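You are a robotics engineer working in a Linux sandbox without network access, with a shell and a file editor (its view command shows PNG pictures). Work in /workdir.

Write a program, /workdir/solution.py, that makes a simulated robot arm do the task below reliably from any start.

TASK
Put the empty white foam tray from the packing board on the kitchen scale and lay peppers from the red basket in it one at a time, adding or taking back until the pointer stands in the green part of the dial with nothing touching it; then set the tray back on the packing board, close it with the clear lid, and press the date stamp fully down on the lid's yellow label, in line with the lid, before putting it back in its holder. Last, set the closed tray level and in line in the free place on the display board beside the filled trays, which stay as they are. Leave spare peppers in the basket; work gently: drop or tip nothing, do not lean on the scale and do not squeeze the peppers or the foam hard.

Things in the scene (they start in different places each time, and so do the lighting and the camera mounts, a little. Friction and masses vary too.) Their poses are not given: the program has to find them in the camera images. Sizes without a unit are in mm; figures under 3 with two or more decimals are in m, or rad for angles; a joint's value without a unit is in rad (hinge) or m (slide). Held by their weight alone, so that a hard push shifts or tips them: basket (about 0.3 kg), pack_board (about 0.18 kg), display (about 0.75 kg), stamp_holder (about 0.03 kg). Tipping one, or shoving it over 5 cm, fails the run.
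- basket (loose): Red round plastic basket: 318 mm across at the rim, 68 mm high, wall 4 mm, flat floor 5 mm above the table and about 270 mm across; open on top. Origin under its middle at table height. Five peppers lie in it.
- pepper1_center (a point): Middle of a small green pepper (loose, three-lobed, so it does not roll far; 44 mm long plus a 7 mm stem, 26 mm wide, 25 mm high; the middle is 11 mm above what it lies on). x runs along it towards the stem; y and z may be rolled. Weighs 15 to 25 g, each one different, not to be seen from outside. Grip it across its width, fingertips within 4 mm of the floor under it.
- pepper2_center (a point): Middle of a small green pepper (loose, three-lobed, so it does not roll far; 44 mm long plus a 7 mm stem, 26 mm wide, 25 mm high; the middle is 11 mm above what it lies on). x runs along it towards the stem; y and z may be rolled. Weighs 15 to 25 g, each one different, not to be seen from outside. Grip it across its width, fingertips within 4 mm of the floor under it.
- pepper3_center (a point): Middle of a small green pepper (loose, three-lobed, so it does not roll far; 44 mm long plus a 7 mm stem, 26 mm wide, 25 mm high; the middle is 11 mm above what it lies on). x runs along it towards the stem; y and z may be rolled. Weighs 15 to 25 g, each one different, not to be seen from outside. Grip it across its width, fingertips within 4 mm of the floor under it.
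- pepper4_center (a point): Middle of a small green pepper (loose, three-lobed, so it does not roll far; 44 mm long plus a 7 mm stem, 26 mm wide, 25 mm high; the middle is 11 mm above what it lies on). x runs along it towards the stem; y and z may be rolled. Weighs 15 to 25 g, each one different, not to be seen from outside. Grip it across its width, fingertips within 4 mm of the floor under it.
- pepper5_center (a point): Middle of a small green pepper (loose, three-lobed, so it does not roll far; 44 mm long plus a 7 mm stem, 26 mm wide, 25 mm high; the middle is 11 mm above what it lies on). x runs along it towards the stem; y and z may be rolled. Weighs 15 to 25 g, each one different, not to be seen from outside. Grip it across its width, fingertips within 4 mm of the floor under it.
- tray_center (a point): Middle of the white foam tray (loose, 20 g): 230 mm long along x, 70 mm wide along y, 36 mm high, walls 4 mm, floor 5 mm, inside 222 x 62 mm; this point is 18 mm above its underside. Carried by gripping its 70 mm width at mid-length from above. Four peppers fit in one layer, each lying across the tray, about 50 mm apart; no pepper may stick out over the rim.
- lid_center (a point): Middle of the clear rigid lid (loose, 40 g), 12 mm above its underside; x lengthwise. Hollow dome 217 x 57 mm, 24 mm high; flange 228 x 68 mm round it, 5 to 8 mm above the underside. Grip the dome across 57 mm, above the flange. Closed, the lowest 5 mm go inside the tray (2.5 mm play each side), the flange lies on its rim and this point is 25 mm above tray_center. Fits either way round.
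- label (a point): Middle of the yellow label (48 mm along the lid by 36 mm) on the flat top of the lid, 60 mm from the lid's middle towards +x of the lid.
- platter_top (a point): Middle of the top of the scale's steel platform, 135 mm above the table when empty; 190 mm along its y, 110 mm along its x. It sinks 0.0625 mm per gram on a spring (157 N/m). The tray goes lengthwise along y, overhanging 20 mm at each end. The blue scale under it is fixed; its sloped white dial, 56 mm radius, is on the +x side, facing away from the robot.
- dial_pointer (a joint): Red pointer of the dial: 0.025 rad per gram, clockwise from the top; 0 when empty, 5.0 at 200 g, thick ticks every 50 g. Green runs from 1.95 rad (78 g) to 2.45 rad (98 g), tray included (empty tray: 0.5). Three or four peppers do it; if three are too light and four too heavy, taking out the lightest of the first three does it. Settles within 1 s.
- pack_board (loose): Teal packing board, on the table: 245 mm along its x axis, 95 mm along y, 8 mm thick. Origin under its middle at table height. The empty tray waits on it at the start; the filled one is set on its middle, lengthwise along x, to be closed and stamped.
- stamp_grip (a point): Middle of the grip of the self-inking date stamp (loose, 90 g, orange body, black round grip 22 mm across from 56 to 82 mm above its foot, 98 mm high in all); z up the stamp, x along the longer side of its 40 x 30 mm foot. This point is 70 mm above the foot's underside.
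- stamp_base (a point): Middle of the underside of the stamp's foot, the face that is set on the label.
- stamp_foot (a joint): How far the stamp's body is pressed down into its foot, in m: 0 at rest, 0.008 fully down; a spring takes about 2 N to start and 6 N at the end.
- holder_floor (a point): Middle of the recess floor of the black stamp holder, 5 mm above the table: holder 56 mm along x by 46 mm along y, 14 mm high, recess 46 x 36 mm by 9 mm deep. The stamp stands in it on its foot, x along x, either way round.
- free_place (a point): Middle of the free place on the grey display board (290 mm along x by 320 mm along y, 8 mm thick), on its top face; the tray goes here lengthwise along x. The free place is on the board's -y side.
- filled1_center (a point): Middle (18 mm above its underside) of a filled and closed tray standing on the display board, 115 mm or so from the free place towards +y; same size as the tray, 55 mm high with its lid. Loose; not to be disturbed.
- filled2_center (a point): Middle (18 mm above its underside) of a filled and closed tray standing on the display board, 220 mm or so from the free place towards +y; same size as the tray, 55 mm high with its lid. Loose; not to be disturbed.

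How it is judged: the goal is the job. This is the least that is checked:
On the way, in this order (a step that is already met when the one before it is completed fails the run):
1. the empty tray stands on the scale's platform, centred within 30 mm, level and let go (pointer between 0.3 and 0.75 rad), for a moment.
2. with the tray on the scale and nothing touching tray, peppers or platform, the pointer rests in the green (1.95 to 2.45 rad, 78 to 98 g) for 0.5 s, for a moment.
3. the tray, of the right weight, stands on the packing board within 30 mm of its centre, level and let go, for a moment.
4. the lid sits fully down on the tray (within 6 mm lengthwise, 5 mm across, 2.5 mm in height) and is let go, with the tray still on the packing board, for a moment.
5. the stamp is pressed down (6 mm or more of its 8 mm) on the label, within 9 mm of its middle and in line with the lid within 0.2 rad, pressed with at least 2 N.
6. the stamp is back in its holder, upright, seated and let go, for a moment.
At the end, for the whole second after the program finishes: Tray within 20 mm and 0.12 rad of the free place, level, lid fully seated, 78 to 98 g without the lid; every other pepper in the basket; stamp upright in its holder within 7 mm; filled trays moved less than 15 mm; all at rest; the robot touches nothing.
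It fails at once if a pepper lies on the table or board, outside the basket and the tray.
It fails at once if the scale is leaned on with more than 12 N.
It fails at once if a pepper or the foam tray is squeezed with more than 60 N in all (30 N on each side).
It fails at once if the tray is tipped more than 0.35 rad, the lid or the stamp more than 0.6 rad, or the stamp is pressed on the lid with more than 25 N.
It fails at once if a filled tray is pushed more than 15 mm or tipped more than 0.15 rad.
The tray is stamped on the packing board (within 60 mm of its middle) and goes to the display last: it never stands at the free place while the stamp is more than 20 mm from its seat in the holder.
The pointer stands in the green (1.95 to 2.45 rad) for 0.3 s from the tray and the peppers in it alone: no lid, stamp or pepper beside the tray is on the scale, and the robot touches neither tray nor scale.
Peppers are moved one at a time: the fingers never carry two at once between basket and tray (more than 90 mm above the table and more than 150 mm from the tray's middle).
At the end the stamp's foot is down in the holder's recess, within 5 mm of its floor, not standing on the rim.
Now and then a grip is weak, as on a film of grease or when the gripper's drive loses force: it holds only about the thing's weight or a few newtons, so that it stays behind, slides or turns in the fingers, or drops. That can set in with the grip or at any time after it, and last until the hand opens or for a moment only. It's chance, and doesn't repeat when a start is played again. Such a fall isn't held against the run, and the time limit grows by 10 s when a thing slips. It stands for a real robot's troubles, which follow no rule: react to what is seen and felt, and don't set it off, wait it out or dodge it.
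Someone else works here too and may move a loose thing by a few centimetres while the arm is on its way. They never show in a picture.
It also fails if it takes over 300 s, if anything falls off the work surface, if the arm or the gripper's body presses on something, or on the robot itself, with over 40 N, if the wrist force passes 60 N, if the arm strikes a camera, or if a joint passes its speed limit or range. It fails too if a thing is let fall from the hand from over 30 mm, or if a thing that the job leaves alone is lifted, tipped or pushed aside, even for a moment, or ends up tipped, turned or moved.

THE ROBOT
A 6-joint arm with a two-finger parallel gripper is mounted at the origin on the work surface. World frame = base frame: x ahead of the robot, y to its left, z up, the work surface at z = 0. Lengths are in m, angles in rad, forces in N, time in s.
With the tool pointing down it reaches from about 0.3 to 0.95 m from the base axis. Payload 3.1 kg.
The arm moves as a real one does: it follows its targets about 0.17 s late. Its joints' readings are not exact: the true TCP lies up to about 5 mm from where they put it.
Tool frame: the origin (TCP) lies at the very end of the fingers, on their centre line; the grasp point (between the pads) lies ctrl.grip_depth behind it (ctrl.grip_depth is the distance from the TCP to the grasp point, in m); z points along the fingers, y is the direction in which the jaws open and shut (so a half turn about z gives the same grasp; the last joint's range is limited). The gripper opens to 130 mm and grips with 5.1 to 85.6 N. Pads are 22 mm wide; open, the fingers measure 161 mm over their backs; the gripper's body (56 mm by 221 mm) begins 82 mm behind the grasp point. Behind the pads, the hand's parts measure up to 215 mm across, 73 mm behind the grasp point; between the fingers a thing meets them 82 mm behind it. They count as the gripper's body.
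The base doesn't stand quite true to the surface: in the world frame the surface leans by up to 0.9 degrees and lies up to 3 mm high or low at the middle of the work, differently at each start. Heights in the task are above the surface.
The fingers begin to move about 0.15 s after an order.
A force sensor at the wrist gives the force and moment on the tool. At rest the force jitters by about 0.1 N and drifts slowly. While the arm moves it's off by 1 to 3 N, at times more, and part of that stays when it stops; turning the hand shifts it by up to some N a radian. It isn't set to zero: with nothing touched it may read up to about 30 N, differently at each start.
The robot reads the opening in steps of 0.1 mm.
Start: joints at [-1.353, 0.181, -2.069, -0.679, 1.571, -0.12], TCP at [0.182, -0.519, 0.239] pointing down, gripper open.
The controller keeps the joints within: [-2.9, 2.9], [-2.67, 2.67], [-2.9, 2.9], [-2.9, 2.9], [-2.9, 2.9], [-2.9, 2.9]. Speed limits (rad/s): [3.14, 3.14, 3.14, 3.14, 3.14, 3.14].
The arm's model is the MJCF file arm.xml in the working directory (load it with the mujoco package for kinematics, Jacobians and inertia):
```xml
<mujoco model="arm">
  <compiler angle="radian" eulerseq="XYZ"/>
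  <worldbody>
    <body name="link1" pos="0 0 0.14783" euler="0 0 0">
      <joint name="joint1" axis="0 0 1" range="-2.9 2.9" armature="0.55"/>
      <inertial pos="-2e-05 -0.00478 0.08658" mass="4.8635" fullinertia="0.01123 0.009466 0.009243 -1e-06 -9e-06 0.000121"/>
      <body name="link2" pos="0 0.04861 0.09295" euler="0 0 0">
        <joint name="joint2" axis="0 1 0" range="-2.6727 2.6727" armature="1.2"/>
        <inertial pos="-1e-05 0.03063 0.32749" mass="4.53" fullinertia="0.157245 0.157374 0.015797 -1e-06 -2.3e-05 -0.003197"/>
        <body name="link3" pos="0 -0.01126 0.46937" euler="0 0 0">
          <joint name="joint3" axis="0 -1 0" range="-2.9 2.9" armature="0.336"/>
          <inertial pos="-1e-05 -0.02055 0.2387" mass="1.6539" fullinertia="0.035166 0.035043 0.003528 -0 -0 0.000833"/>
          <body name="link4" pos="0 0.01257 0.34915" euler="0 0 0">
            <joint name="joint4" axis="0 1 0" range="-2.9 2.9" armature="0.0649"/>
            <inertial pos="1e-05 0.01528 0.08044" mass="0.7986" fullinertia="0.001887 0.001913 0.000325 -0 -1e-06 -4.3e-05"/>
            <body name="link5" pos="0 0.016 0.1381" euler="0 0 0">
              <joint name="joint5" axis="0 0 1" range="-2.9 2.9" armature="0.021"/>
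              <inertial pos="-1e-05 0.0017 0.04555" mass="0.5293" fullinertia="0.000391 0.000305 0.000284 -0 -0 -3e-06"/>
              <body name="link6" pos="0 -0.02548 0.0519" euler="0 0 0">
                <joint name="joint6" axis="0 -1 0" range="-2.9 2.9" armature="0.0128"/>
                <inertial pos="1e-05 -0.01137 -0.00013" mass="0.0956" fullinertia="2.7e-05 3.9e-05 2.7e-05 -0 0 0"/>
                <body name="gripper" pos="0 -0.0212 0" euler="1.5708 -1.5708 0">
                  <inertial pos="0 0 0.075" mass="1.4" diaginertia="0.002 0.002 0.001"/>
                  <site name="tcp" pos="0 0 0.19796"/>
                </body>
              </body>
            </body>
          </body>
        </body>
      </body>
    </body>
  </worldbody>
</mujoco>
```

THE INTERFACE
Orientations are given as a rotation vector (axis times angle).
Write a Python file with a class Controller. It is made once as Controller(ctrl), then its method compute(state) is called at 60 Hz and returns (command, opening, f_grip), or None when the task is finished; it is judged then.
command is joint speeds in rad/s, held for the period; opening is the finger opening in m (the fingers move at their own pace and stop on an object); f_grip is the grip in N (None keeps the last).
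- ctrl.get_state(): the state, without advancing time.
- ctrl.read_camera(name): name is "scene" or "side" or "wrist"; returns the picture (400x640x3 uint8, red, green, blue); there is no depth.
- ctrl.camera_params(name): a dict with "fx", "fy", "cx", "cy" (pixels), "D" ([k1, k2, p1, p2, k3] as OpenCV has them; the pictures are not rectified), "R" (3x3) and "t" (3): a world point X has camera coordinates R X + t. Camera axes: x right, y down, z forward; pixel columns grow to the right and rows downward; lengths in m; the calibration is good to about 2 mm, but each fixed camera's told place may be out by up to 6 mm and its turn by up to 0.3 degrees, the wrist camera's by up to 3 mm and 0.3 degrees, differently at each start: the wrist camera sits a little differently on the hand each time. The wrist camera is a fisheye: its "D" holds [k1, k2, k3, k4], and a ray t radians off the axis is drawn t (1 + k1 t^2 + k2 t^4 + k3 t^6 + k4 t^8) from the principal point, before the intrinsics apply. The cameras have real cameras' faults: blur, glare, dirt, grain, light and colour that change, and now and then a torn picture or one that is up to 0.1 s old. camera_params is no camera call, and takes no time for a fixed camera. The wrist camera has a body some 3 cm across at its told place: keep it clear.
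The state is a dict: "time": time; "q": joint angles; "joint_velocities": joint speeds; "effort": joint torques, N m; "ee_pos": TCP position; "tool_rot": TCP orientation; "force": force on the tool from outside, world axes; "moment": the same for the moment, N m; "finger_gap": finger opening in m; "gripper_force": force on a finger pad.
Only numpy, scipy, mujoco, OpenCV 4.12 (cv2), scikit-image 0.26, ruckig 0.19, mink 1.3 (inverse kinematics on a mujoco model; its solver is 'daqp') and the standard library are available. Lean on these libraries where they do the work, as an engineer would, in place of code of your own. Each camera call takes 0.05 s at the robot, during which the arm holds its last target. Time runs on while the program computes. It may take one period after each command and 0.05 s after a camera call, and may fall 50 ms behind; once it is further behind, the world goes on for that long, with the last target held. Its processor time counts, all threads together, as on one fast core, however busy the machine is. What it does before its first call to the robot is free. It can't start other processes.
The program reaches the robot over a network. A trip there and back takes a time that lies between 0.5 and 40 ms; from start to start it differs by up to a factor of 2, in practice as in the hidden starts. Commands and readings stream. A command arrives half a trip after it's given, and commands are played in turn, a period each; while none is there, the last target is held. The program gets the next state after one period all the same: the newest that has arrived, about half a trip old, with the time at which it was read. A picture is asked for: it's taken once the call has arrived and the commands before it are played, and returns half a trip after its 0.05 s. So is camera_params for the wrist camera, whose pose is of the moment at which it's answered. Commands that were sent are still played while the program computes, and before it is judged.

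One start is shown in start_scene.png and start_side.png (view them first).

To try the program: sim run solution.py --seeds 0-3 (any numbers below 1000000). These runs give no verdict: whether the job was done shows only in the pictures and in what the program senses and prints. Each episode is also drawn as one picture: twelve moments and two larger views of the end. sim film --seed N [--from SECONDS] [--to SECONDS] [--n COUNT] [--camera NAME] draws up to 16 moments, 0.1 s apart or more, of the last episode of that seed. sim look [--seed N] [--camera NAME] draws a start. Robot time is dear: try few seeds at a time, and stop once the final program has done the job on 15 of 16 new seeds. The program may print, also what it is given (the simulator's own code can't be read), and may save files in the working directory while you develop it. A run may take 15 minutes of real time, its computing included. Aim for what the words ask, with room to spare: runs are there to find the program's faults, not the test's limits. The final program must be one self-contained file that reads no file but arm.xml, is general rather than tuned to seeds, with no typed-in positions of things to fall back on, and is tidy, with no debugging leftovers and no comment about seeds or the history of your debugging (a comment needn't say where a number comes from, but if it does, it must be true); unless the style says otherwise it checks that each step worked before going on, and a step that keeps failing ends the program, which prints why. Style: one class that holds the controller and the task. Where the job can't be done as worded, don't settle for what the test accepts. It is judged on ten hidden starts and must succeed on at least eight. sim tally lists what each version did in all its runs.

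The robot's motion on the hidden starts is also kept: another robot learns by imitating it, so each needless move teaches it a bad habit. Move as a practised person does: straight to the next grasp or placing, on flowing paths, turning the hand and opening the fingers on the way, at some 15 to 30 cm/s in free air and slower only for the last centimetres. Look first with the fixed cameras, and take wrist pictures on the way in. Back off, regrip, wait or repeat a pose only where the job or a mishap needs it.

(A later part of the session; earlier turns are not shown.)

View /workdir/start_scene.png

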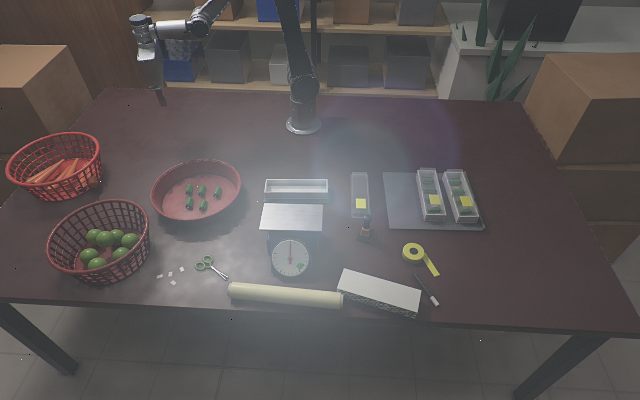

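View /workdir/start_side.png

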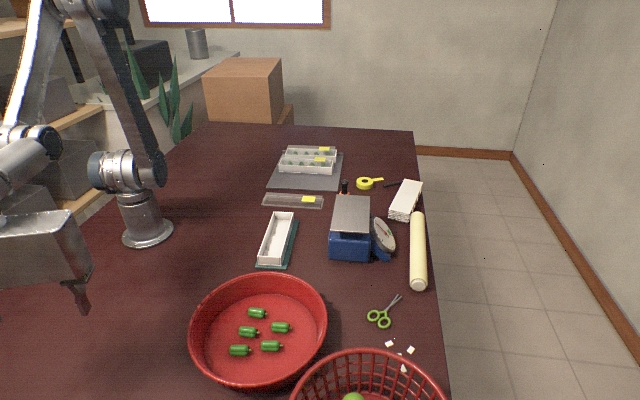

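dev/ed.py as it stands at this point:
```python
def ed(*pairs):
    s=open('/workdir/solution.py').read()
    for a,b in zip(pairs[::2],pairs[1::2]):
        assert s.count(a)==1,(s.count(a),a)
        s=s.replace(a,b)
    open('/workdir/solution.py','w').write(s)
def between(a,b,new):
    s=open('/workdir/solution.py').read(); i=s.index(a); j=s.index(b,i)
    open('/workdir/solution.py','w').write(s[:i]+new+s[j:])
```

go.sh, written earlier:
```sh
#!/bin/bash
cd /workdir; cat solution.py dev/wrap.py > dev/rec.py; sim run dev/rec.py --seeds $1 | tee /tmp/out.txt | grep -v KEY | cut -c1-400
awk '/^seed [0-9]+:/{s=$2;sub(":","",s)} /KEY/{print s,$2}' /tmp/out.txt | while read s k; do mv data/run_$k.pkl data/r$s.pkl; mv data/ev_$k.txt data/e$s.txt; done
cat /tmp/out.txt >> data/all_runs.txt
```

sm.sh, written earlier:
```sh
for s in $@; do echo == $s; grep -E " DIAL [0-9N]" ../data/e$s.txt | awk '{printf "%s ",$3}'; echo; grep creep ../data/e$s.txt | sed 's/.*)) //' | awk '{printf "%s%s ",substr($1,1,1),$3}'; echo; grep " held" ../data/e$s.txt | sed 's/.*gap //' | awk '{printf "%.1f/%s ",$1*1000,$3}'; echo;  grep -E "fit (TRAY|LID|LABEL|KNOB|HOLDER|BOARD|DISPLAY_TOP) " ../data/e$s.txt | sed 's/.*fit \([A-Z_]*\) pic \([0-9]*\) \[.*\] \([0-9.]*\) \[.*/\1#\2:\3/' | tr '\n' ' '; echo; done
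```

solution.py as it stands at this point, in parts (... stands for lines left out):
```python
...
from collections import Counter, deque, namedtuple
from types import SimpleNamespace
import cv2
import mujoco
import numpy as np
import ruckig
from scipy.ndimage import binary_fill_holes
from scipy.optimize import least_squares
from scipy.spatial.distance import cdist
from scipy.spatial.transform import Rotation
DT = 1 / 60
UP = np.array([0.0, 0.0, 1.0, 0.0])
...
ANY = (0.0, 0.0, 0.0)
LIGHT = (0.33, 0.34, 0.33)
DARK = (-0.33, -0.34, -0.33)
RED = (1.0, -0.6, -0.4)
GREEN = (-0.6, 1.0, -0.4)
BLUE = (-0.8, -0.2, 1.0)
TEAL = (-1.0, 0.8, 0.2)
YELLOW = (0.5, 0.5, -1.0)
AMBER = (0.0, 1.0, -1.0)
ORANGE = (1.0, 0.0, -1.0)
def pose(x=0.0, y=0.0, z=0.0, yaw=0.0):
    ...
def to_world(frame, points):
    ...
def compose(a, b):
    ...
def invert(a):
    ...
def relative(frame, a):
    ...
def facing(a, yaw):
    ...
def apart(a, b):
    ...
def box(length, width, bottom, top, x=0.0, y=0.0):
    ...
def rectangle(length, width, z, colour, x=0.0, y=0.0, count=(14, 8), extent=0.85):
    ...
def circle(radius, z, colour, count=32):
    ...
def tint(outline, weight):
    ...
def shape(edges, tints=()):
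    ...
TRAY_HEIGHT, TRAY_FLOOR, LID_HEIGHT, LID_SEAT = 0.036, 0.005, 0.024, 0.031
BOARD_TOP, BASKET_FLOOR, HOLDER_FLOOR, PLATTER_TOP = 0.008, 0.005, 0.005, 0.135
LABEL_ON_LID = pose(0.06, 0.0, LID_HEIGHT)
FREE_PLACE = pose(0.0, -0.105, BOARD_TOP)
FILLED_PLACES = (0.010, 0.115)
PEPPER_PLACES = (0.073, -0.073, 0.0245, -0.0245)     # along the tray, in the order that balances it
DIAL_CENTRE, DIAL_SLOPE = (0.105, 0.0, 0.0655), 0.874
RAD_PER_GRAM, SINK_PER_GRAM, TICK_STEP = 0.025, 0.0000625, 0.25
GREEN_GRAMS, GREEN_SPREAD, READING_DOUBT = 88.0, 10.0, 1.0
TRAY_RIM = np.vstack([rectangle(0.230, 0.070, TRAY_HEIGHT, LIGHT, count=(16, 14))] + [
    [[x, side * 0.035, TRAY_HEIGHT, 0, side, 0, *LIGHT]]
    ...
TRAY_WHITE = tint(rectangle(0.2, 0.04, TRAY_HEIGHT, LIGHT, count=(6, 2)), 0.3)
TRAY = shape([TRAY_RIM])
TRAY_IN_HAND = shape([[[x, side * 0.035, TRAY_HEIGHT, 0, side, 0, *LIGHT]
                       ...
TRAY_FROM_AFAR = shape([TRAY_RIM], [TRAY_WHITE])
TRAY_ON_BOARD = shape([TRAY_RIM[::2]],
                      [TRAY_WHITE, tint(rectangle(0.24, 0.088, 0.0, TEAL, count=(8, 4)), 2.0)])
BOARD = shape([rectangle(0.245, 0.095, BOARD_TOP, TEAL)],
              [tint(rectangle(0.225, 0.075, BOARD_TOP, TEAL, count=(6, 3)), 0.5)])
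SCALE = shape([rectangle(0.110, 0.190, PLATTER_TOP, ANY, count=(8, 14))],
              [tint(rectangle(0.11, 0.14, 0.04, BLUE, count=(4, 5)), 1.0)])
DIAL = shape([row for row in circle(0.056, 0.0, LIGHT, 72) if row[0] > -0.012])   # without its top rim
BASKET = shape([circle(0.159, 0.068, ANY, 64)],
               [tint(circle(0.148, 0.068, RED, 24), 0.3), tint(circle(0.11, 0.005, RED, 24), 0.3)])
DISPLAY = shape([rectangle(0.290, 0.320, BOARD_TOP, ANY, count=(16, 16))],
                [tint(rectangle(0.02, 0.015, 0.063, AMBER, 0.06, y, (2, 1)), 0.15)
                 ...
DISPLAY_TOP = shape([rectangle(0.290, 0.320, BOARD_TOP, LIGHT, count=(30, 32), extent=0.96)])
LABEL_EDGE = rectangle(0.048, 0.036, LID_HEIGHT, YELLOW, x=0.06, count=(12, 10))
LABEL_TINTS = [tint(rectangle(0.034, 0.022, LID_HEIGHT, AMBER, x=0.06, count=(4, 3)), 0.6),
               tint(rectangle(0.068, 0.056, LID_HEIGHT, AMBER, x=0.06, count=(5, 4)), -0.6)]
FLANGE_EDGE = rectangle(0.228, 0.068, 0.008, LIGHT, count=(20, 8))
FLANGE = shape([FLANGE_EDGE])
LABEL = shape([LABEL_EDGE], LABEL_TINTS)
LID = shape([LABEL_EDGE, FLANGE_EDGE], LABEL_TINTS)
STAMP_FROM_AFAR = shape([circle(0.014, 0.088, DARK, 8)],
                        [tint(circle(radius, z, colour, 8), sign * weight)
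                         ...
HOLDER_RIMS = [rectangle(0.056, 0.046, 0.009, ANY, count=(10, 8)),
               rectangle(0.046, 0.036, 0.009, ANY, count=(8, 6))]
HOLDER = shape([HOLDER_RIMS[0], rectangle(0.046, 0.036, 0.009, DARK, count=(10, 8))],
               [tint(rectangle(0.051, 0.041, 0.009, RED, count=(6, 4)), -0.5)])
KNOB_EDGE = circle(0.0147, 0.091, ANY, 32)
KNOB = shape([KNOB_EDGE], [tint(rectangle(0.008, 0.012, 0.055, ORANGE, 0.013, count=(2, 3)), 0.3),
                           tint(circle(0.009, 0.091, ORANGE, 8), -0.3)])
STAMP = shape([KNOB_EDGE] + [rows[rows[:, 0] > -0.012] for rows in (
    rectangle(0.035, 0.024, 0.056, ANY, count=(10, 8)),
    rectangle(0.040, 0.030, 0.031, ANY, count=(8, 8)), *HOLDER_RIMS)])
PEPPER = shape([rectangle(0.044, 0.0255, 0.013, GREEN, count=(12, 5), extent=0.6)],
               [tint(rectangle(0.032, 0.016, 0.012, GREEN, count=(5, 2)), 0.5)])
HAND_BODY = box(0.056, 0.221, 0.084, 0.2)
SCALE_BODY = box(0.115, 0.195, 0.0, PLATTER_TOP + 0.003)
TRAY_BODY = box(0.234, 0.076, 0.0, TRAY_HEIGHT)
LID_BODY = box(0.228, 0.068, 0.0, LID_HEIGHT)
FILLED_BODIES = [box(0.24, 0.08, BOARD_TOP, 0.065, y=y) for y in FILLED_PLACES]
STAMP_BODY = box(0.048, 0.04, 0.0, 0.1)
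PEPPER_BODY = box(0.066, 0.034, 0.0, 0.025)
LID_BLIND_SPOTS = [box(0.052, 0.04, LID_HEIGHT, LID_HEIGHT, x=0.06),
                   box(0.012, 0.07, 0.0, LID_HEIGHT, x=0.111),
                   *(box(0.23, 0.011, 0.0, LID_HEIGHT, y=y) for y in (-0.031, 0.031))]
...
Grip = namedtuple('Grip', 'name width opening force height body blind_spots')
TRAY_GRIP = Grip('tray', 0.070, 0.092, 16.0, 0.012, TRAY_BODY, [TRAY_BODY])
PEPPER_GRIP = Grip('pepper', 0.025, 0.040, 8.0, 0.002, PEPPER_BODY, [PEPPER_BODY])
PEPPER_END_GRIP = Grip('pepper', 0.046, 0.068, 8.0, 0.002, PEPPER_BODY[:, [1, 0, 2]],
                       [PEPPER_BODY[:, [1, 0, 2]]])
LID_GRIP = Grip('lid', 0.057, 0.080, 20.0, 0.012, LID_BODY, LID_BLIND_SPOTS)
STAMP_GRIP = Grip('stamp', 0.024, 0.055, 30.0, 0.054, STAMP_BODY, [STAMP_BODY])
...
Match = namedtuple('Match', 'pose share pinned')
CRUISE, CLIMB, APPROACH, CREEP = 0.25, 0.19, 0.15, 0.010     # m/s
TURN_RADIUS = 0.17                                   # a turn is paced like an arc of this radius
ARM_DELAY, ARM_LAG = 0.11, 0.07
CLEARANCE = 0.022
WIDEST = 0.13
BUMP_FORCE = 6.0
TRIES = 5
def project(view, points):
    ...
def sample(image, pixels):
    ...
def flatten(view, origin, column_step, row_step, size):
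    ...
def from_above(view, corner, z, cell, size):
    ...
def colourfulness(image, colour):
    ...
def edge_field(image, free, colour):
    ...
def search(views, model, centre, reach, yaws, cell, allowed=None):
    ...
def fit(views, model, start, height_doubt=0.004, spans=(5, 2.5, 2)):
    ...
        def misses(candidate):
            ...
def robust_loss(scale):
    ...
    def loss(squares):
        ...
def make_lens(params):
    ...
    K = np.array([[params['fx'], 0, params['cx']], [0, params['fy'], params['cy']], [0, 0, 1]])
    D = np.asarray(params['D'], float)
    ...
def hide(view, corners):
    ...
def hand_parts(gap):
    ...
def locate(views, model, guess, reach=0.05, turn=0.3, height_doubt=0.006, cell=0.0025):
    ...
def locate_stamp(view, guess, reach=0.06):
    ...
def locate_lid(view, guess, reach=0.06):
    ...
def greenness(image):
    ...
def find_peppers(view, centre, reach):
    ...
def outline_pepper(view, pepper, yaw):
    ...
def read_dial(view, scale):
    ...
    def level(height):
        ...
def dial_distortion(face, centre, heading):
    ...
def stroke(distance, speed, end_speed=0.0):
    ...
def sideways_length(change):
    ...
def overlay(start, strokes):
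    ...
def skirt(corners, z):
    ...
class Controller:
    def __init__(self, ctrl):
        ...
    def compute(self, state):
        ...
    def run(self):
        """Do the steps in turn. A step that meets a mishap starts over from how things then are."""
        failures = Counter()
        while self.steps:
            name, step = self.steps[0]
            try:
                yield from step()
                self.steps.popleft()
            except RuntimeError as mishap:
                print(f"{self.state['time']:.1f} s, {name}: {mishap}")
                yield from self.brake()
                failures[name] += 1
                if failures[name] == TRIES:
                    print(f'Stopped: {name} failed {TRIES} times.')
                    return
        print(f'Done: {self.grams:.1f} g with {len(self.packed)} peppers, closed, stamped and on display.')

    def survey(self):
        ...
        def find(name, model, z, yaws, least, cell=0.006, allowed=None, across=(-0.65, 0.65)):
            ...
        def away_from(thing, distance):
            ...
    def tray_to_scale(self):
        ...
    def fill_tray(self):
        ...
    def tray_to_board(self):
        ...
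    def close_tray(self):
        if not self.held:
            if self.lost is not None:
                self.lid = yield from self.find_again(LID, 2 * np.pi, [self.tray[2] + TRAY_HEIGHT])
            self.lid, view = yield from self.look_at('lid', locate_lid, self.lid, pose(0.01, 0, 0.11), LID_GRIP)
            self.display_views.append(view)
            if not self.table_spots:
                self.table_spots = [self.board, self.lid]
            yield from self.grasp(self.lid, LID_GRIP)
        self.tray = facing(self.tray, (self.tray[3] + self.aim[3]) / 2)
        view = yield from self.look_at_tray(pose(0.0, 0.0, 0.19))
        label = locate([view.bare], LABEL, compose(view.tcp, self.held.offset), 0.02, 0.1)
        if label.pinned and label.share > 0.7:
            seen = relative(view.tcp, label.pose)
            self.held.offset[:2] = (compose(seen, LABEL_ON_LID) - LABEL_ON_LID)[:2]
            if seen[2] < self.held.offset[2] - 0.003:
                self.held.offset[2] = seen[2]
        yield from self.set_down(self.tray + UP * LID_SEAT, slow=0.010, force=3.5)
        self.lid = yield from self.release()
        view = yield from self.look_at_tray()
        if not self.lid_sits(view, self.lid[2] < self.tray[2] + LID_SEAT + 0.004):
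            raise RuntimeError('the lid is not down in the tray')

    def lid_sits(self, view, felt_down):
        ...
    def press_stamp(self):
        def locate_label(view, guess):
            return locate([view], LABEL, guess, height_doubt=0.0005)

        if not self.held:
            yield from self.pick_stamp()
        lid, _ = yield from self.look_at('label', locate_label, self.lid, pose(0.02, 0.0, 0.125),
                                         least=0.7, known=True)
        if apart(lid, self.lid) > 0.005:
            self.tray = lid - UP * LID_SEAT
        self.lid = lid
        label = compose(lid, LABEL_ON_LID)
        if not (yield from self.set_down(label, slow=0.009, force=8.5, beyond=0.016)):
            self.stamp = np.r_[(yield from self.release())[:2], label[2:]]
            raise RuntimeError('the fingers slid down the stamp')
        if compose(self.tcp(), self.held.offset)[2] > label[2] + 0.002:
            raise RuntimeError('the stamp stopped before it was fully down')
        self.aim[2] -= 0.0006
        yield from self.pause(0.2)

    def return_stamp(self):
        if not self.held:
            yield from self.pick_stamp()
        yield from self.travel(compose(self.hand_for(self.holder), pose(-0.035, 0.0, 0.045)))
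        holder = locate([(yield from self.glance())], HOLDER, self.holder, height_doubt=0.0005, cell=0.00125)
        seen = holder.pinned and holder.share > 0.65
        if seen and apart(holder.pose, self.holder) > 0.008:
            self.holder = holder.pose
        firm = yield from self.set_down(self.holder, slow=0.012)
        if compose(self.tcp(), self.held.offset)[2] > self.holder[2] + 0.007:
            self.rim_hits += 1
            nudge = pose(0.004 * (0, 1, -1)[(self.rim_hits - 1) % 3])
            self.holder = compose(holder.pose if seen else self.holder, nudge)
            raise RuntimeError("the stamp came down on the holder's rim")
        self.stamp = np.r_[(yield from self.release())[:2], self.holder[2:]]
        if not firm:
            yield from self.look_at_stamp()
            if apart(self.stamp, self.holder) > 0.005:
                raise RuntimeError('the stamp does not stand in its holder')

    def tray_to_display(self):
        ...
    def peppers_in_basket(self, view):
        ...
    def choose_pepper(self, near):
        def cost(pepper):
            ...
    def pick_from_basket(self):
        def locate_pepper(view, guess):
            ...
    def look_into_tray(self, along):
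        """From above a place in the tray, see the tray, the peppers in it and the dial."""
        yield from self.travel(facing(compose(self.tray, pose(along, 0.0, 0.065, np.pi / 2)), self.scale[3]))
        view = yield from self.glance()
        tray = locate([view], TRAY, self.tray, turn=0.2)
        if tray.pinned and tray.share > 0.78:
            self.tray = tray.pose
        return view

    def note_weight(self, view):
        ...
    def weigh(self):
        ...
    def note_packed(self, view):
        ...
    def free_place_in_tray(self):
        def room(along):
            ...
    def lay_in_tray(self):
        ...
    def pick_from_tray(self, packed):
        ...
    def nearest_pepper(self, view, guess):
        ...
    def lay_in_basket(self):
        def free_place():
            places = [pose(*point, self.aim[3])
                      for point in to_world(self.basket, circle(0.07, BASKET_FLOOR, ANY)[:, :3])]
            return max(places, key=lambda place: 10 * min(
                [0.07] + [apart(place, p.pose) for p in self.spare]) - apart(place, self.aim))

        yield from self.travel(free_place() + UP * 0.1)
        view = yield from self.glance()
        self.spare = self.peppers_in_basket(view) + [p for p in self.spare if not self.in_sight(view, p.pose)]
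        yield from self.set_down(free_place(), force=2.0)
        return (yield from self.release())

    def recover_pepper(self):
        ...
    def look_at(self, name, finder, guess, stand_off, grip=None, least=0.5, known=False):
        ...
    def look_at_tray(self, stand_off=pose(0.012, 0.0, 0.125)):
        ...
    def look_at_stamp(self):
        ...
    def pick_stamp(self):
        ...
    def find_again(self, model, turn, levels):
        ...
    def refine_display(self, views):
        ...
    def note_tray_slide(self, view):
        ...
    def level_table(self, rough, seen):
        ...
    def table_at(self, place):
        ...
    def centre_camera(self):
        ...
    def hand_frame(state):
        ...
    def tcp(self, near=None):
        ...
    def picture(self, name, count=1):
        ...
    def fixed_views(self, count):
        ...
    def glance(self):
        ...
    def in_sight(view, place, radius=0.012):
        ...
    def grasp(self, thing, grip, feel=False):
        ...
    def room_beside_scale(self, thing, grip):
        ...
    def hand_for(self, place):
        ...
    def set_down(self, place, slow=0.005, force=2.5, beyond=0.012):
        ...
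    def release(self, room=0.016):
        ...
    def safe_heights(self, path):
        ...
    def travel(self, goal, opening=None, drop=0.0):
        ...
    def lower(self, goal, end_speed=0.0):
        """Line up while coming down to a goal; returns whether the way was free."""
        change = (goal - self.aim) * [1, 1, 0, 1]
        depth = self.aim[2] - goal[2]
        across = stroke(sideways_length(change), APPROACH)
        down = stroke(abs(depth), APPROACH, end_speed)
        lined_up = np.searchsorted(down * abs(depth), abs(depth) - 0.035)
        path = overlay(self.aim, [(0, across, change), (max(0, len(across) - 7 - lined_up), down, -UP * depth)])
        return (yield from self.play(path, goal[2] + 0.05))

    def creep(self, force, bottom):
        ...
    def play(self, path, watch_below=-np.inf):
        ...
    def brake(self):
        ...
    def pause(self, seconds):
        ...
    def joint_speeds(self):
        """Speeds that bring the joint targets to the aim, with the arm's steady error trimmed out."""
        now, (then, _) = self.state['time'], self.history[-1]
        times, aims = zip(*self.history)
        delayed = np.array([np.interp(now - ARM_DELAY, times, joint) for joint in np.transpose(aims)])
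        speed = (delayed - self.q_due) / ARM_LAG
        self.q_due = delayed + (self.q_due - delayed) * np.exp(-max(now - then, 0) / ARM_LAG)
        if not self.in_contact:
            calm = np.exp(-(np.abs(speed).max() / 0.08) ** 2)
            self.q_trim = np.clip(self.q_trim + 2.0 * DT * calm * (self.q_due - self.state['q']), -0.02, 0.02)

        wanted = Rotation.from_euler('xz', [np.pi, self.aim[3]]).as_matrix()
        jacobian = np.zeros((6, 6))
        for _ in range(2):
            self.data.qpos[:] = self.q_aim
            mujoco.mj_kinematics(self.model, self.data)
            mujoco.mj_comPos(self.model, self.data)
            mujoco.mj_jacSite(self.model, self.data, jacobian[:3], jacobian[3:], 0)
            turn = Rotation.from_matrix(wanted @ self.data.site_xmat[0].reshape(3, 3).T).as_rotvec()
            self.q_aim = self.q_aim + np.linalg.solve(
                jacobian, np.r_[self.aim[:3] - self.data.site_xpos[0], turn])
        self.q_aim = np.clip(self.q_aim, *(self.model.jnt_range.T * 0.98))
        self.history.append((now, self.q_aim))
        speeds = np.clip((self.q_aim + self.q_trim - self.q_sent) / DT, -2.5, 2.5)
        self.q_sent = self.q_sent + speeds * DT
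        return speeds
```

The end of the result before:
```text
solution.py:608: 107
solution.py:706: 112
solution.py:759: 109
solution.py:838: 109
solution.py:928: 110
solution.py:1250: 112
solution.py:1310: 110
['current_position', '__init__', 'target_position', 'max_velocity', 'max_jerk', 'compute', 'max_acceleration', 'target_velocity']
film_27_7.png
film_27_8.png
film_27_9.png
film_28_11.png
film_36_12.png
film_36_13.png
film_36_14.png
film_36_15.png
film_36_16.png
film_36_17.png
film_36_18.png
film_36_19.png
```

```bash
cd /workdir/dev; cat > e31.py <<'E'
from ed import *
ed("""        if not (yield from self.set_down(label, slow=0.009, force=8.5, beyond=0.016)):
            self.stamp = np.r_[(yield from self.release())[:2], label[2:]]
            raise RuntimeError('the fingers slid down the stamp')
""","""        for _ in range(2):
            if (yield from self.set_down(label, slow=0.009, force=8.5, beyond=0.016)):
                break
            self.report('the fingers slid down the stamp')
            self.stamp = np.r_[(yield from self.release())[:2], label[2:]]
            yield from self.grasp(self.stamp, STAMP_GRIP)
        else:
            raise RuntimeError('the stamp cannot be pressed down')
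""")
ed("""                print(f"{self.state['time']:.1f} s, {name}: {mishap}")
""","""                self.report(mishap)
""")
ed("""        print(f'Done: {self.grams:.1f} g with {len(self.packed)} peppers, closed, stamped and on display.')
""","""        print(f'Done: {len(self.packed)} peppers, {self.grams:.1f} g, closed, stamped and on display.')

    def report(self, mishap):
        print(f"{self.state['time']:.1f} s, {self.steps[0][0]}: {mishap}")
""")
ed("""self.lid, pose(0.01, 0, 0.11), LID_GRIP)""","""self.lid,
                                                     pose(0.01, 0.0, 0.11), LID_GRIP)""")
ed("""        holder = locate([(yield from self.glance())], HOLDER, self.holder, height_doubt=0.0005, cell=0.00125)
""","""        view = yield from self.glance()
        holder = locate([view], HOLDER, self.holder, height_doubt=0.0005, cell=0.00125)
""")
ed("""        yield from self.travel(facing(compose(self.tray, pose(along, 0.0, 0.065, np.pi / 2)), self.scale[3]))
""","""        above = compose(self.tray, pose(along, 0.0, 0.065, np.pi / 2))
        yield from self.travel(facing(above, self.scale[3]))
""")
ed("""        self.spare = self.peppers_in_basket(view) + [p for p in self.spare if not self.in_sight(view, p.pose)]
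""","""        out_of_sight = [p for p in self.spare if not self.in_sight(view, p.pose)]
        self.spare = self.peppers_in_basket(view) + out_of_sight
""")
ed("""        path = overlay(self.aim, [(0, across, change), (max(0, len(across) - 7 - lined_up), down, -UP * depth)])
""","""        first_down = max(0, len(across) - 7 - lined_up)
        path = overlay(self.aim, [(0, across, change), (first_down, down, -UP * depth)])
""")
ed("""            self.q_trim = np.clip(self.q_trim + 2.0 * DT * calm * (self.q_due - self.state['q']), -0.02, 0.02)
""","""            self.q_trim += 2.0 * DT * calm * (self.q_due - self.state['q'])
            self.q_trim = np.clip(self.q_trim, -0.02, 0.02)
""")
E
python e31.py
cat >> wrap.py <<'E'
_Rec2=Controller
class Controller(_Rec2):
    _slide=0
    def creep(s,f,b):
        if f>8 and 'slide' in _INJ and s._slide==0: s._slide=s.state['time']+1.2
        r=yield from super().creep(f,b)
        if s._slide: s._slide=1e9
        return r
    def compute(s,st):
        r=super().compute(st)
        if r and s._slide and st['time']>s._slide and r[1]==0: return r[0],0.0265,r[2]
        return r
E
echo "{'slide':1}" > inject.txt; ./go.sh 20; echo "{}" > inject.txt; bash sm.sh 20; ls -t ../pics | head -3
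```

View /workdir/pics/film_36_19.png

```text
seed 20: ran (78.5 s, 0.48 s of it while the program computed)
  peaks (forces smoothed over 0.04 s; joint_speed as a share of its limit): {'wrist_N': 13.23, 'joint_speed': 0.48}; upsets: ['lid was moved 26 mm at 7.7 s']
  printed:
    58.3 s, stamping the label: the fingers slid down the stamp
    Done: 3 peppers, 84.1 g, closed, stamped and on display.
seed 20 drawn, picture: /workdir/pics/film_37_20.png
1 run
== 20
20.01 40.80 60.27 84.12 84.13 
T4.9 T5.0 T6.6 F23.4 T17.7 T16.0 T11.5 
70.1/15.9 24.9/8.0 25.0/8.0 25.0/8.0 70.1/16.0 56.8/20.0 24.9/28.6 22.7/29.3 70.1/16.0 
LID#1:0.85 TRAY#2:0.73 TRAY#2:1.00 TRAY#3:1.00 TRAY#6:0.84 TRAY#6:0.61 TRAY#8:0.93 TRAY#8:0.93 TRAY#10:0.90 TRAY#10:0.90 TRAY#11:0.92 TRAY#11:0.92 TRAY#13:1.00 TRAY#13:1.00 BOARD#13:0.91 BOARD#13:0.84 LID#14:0.00 LID#14:1.00 LID#14:1.00 LID#15:1.00 LID#15:1.00 LID#15:1.00 TRAY#16:1.00 TRAY#16:1.00 LABEL#16:1.00 LABEL#16:1.00 TRAY#17:1.00 TRAY#17:1.00 LABEL#17:0.95 LABEL#17:0.93 KNOB#18:0.88 LABEL#19:0.50 LABEL#19:0.48 LABEL#20:0.52 LABEL#20:0.52 HOLDER#21:0.67 HOLDER#21:0.67 TRAY#22:1.00 TRAY#22:1.00 DISPLAY_TOP#22:0.92 TRAY#25:1.00 TRAY#25:1.00 DISPLAY_TOP#25:0.95 
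film_37_20.png
film_36_19.png
film_36_18.png
```

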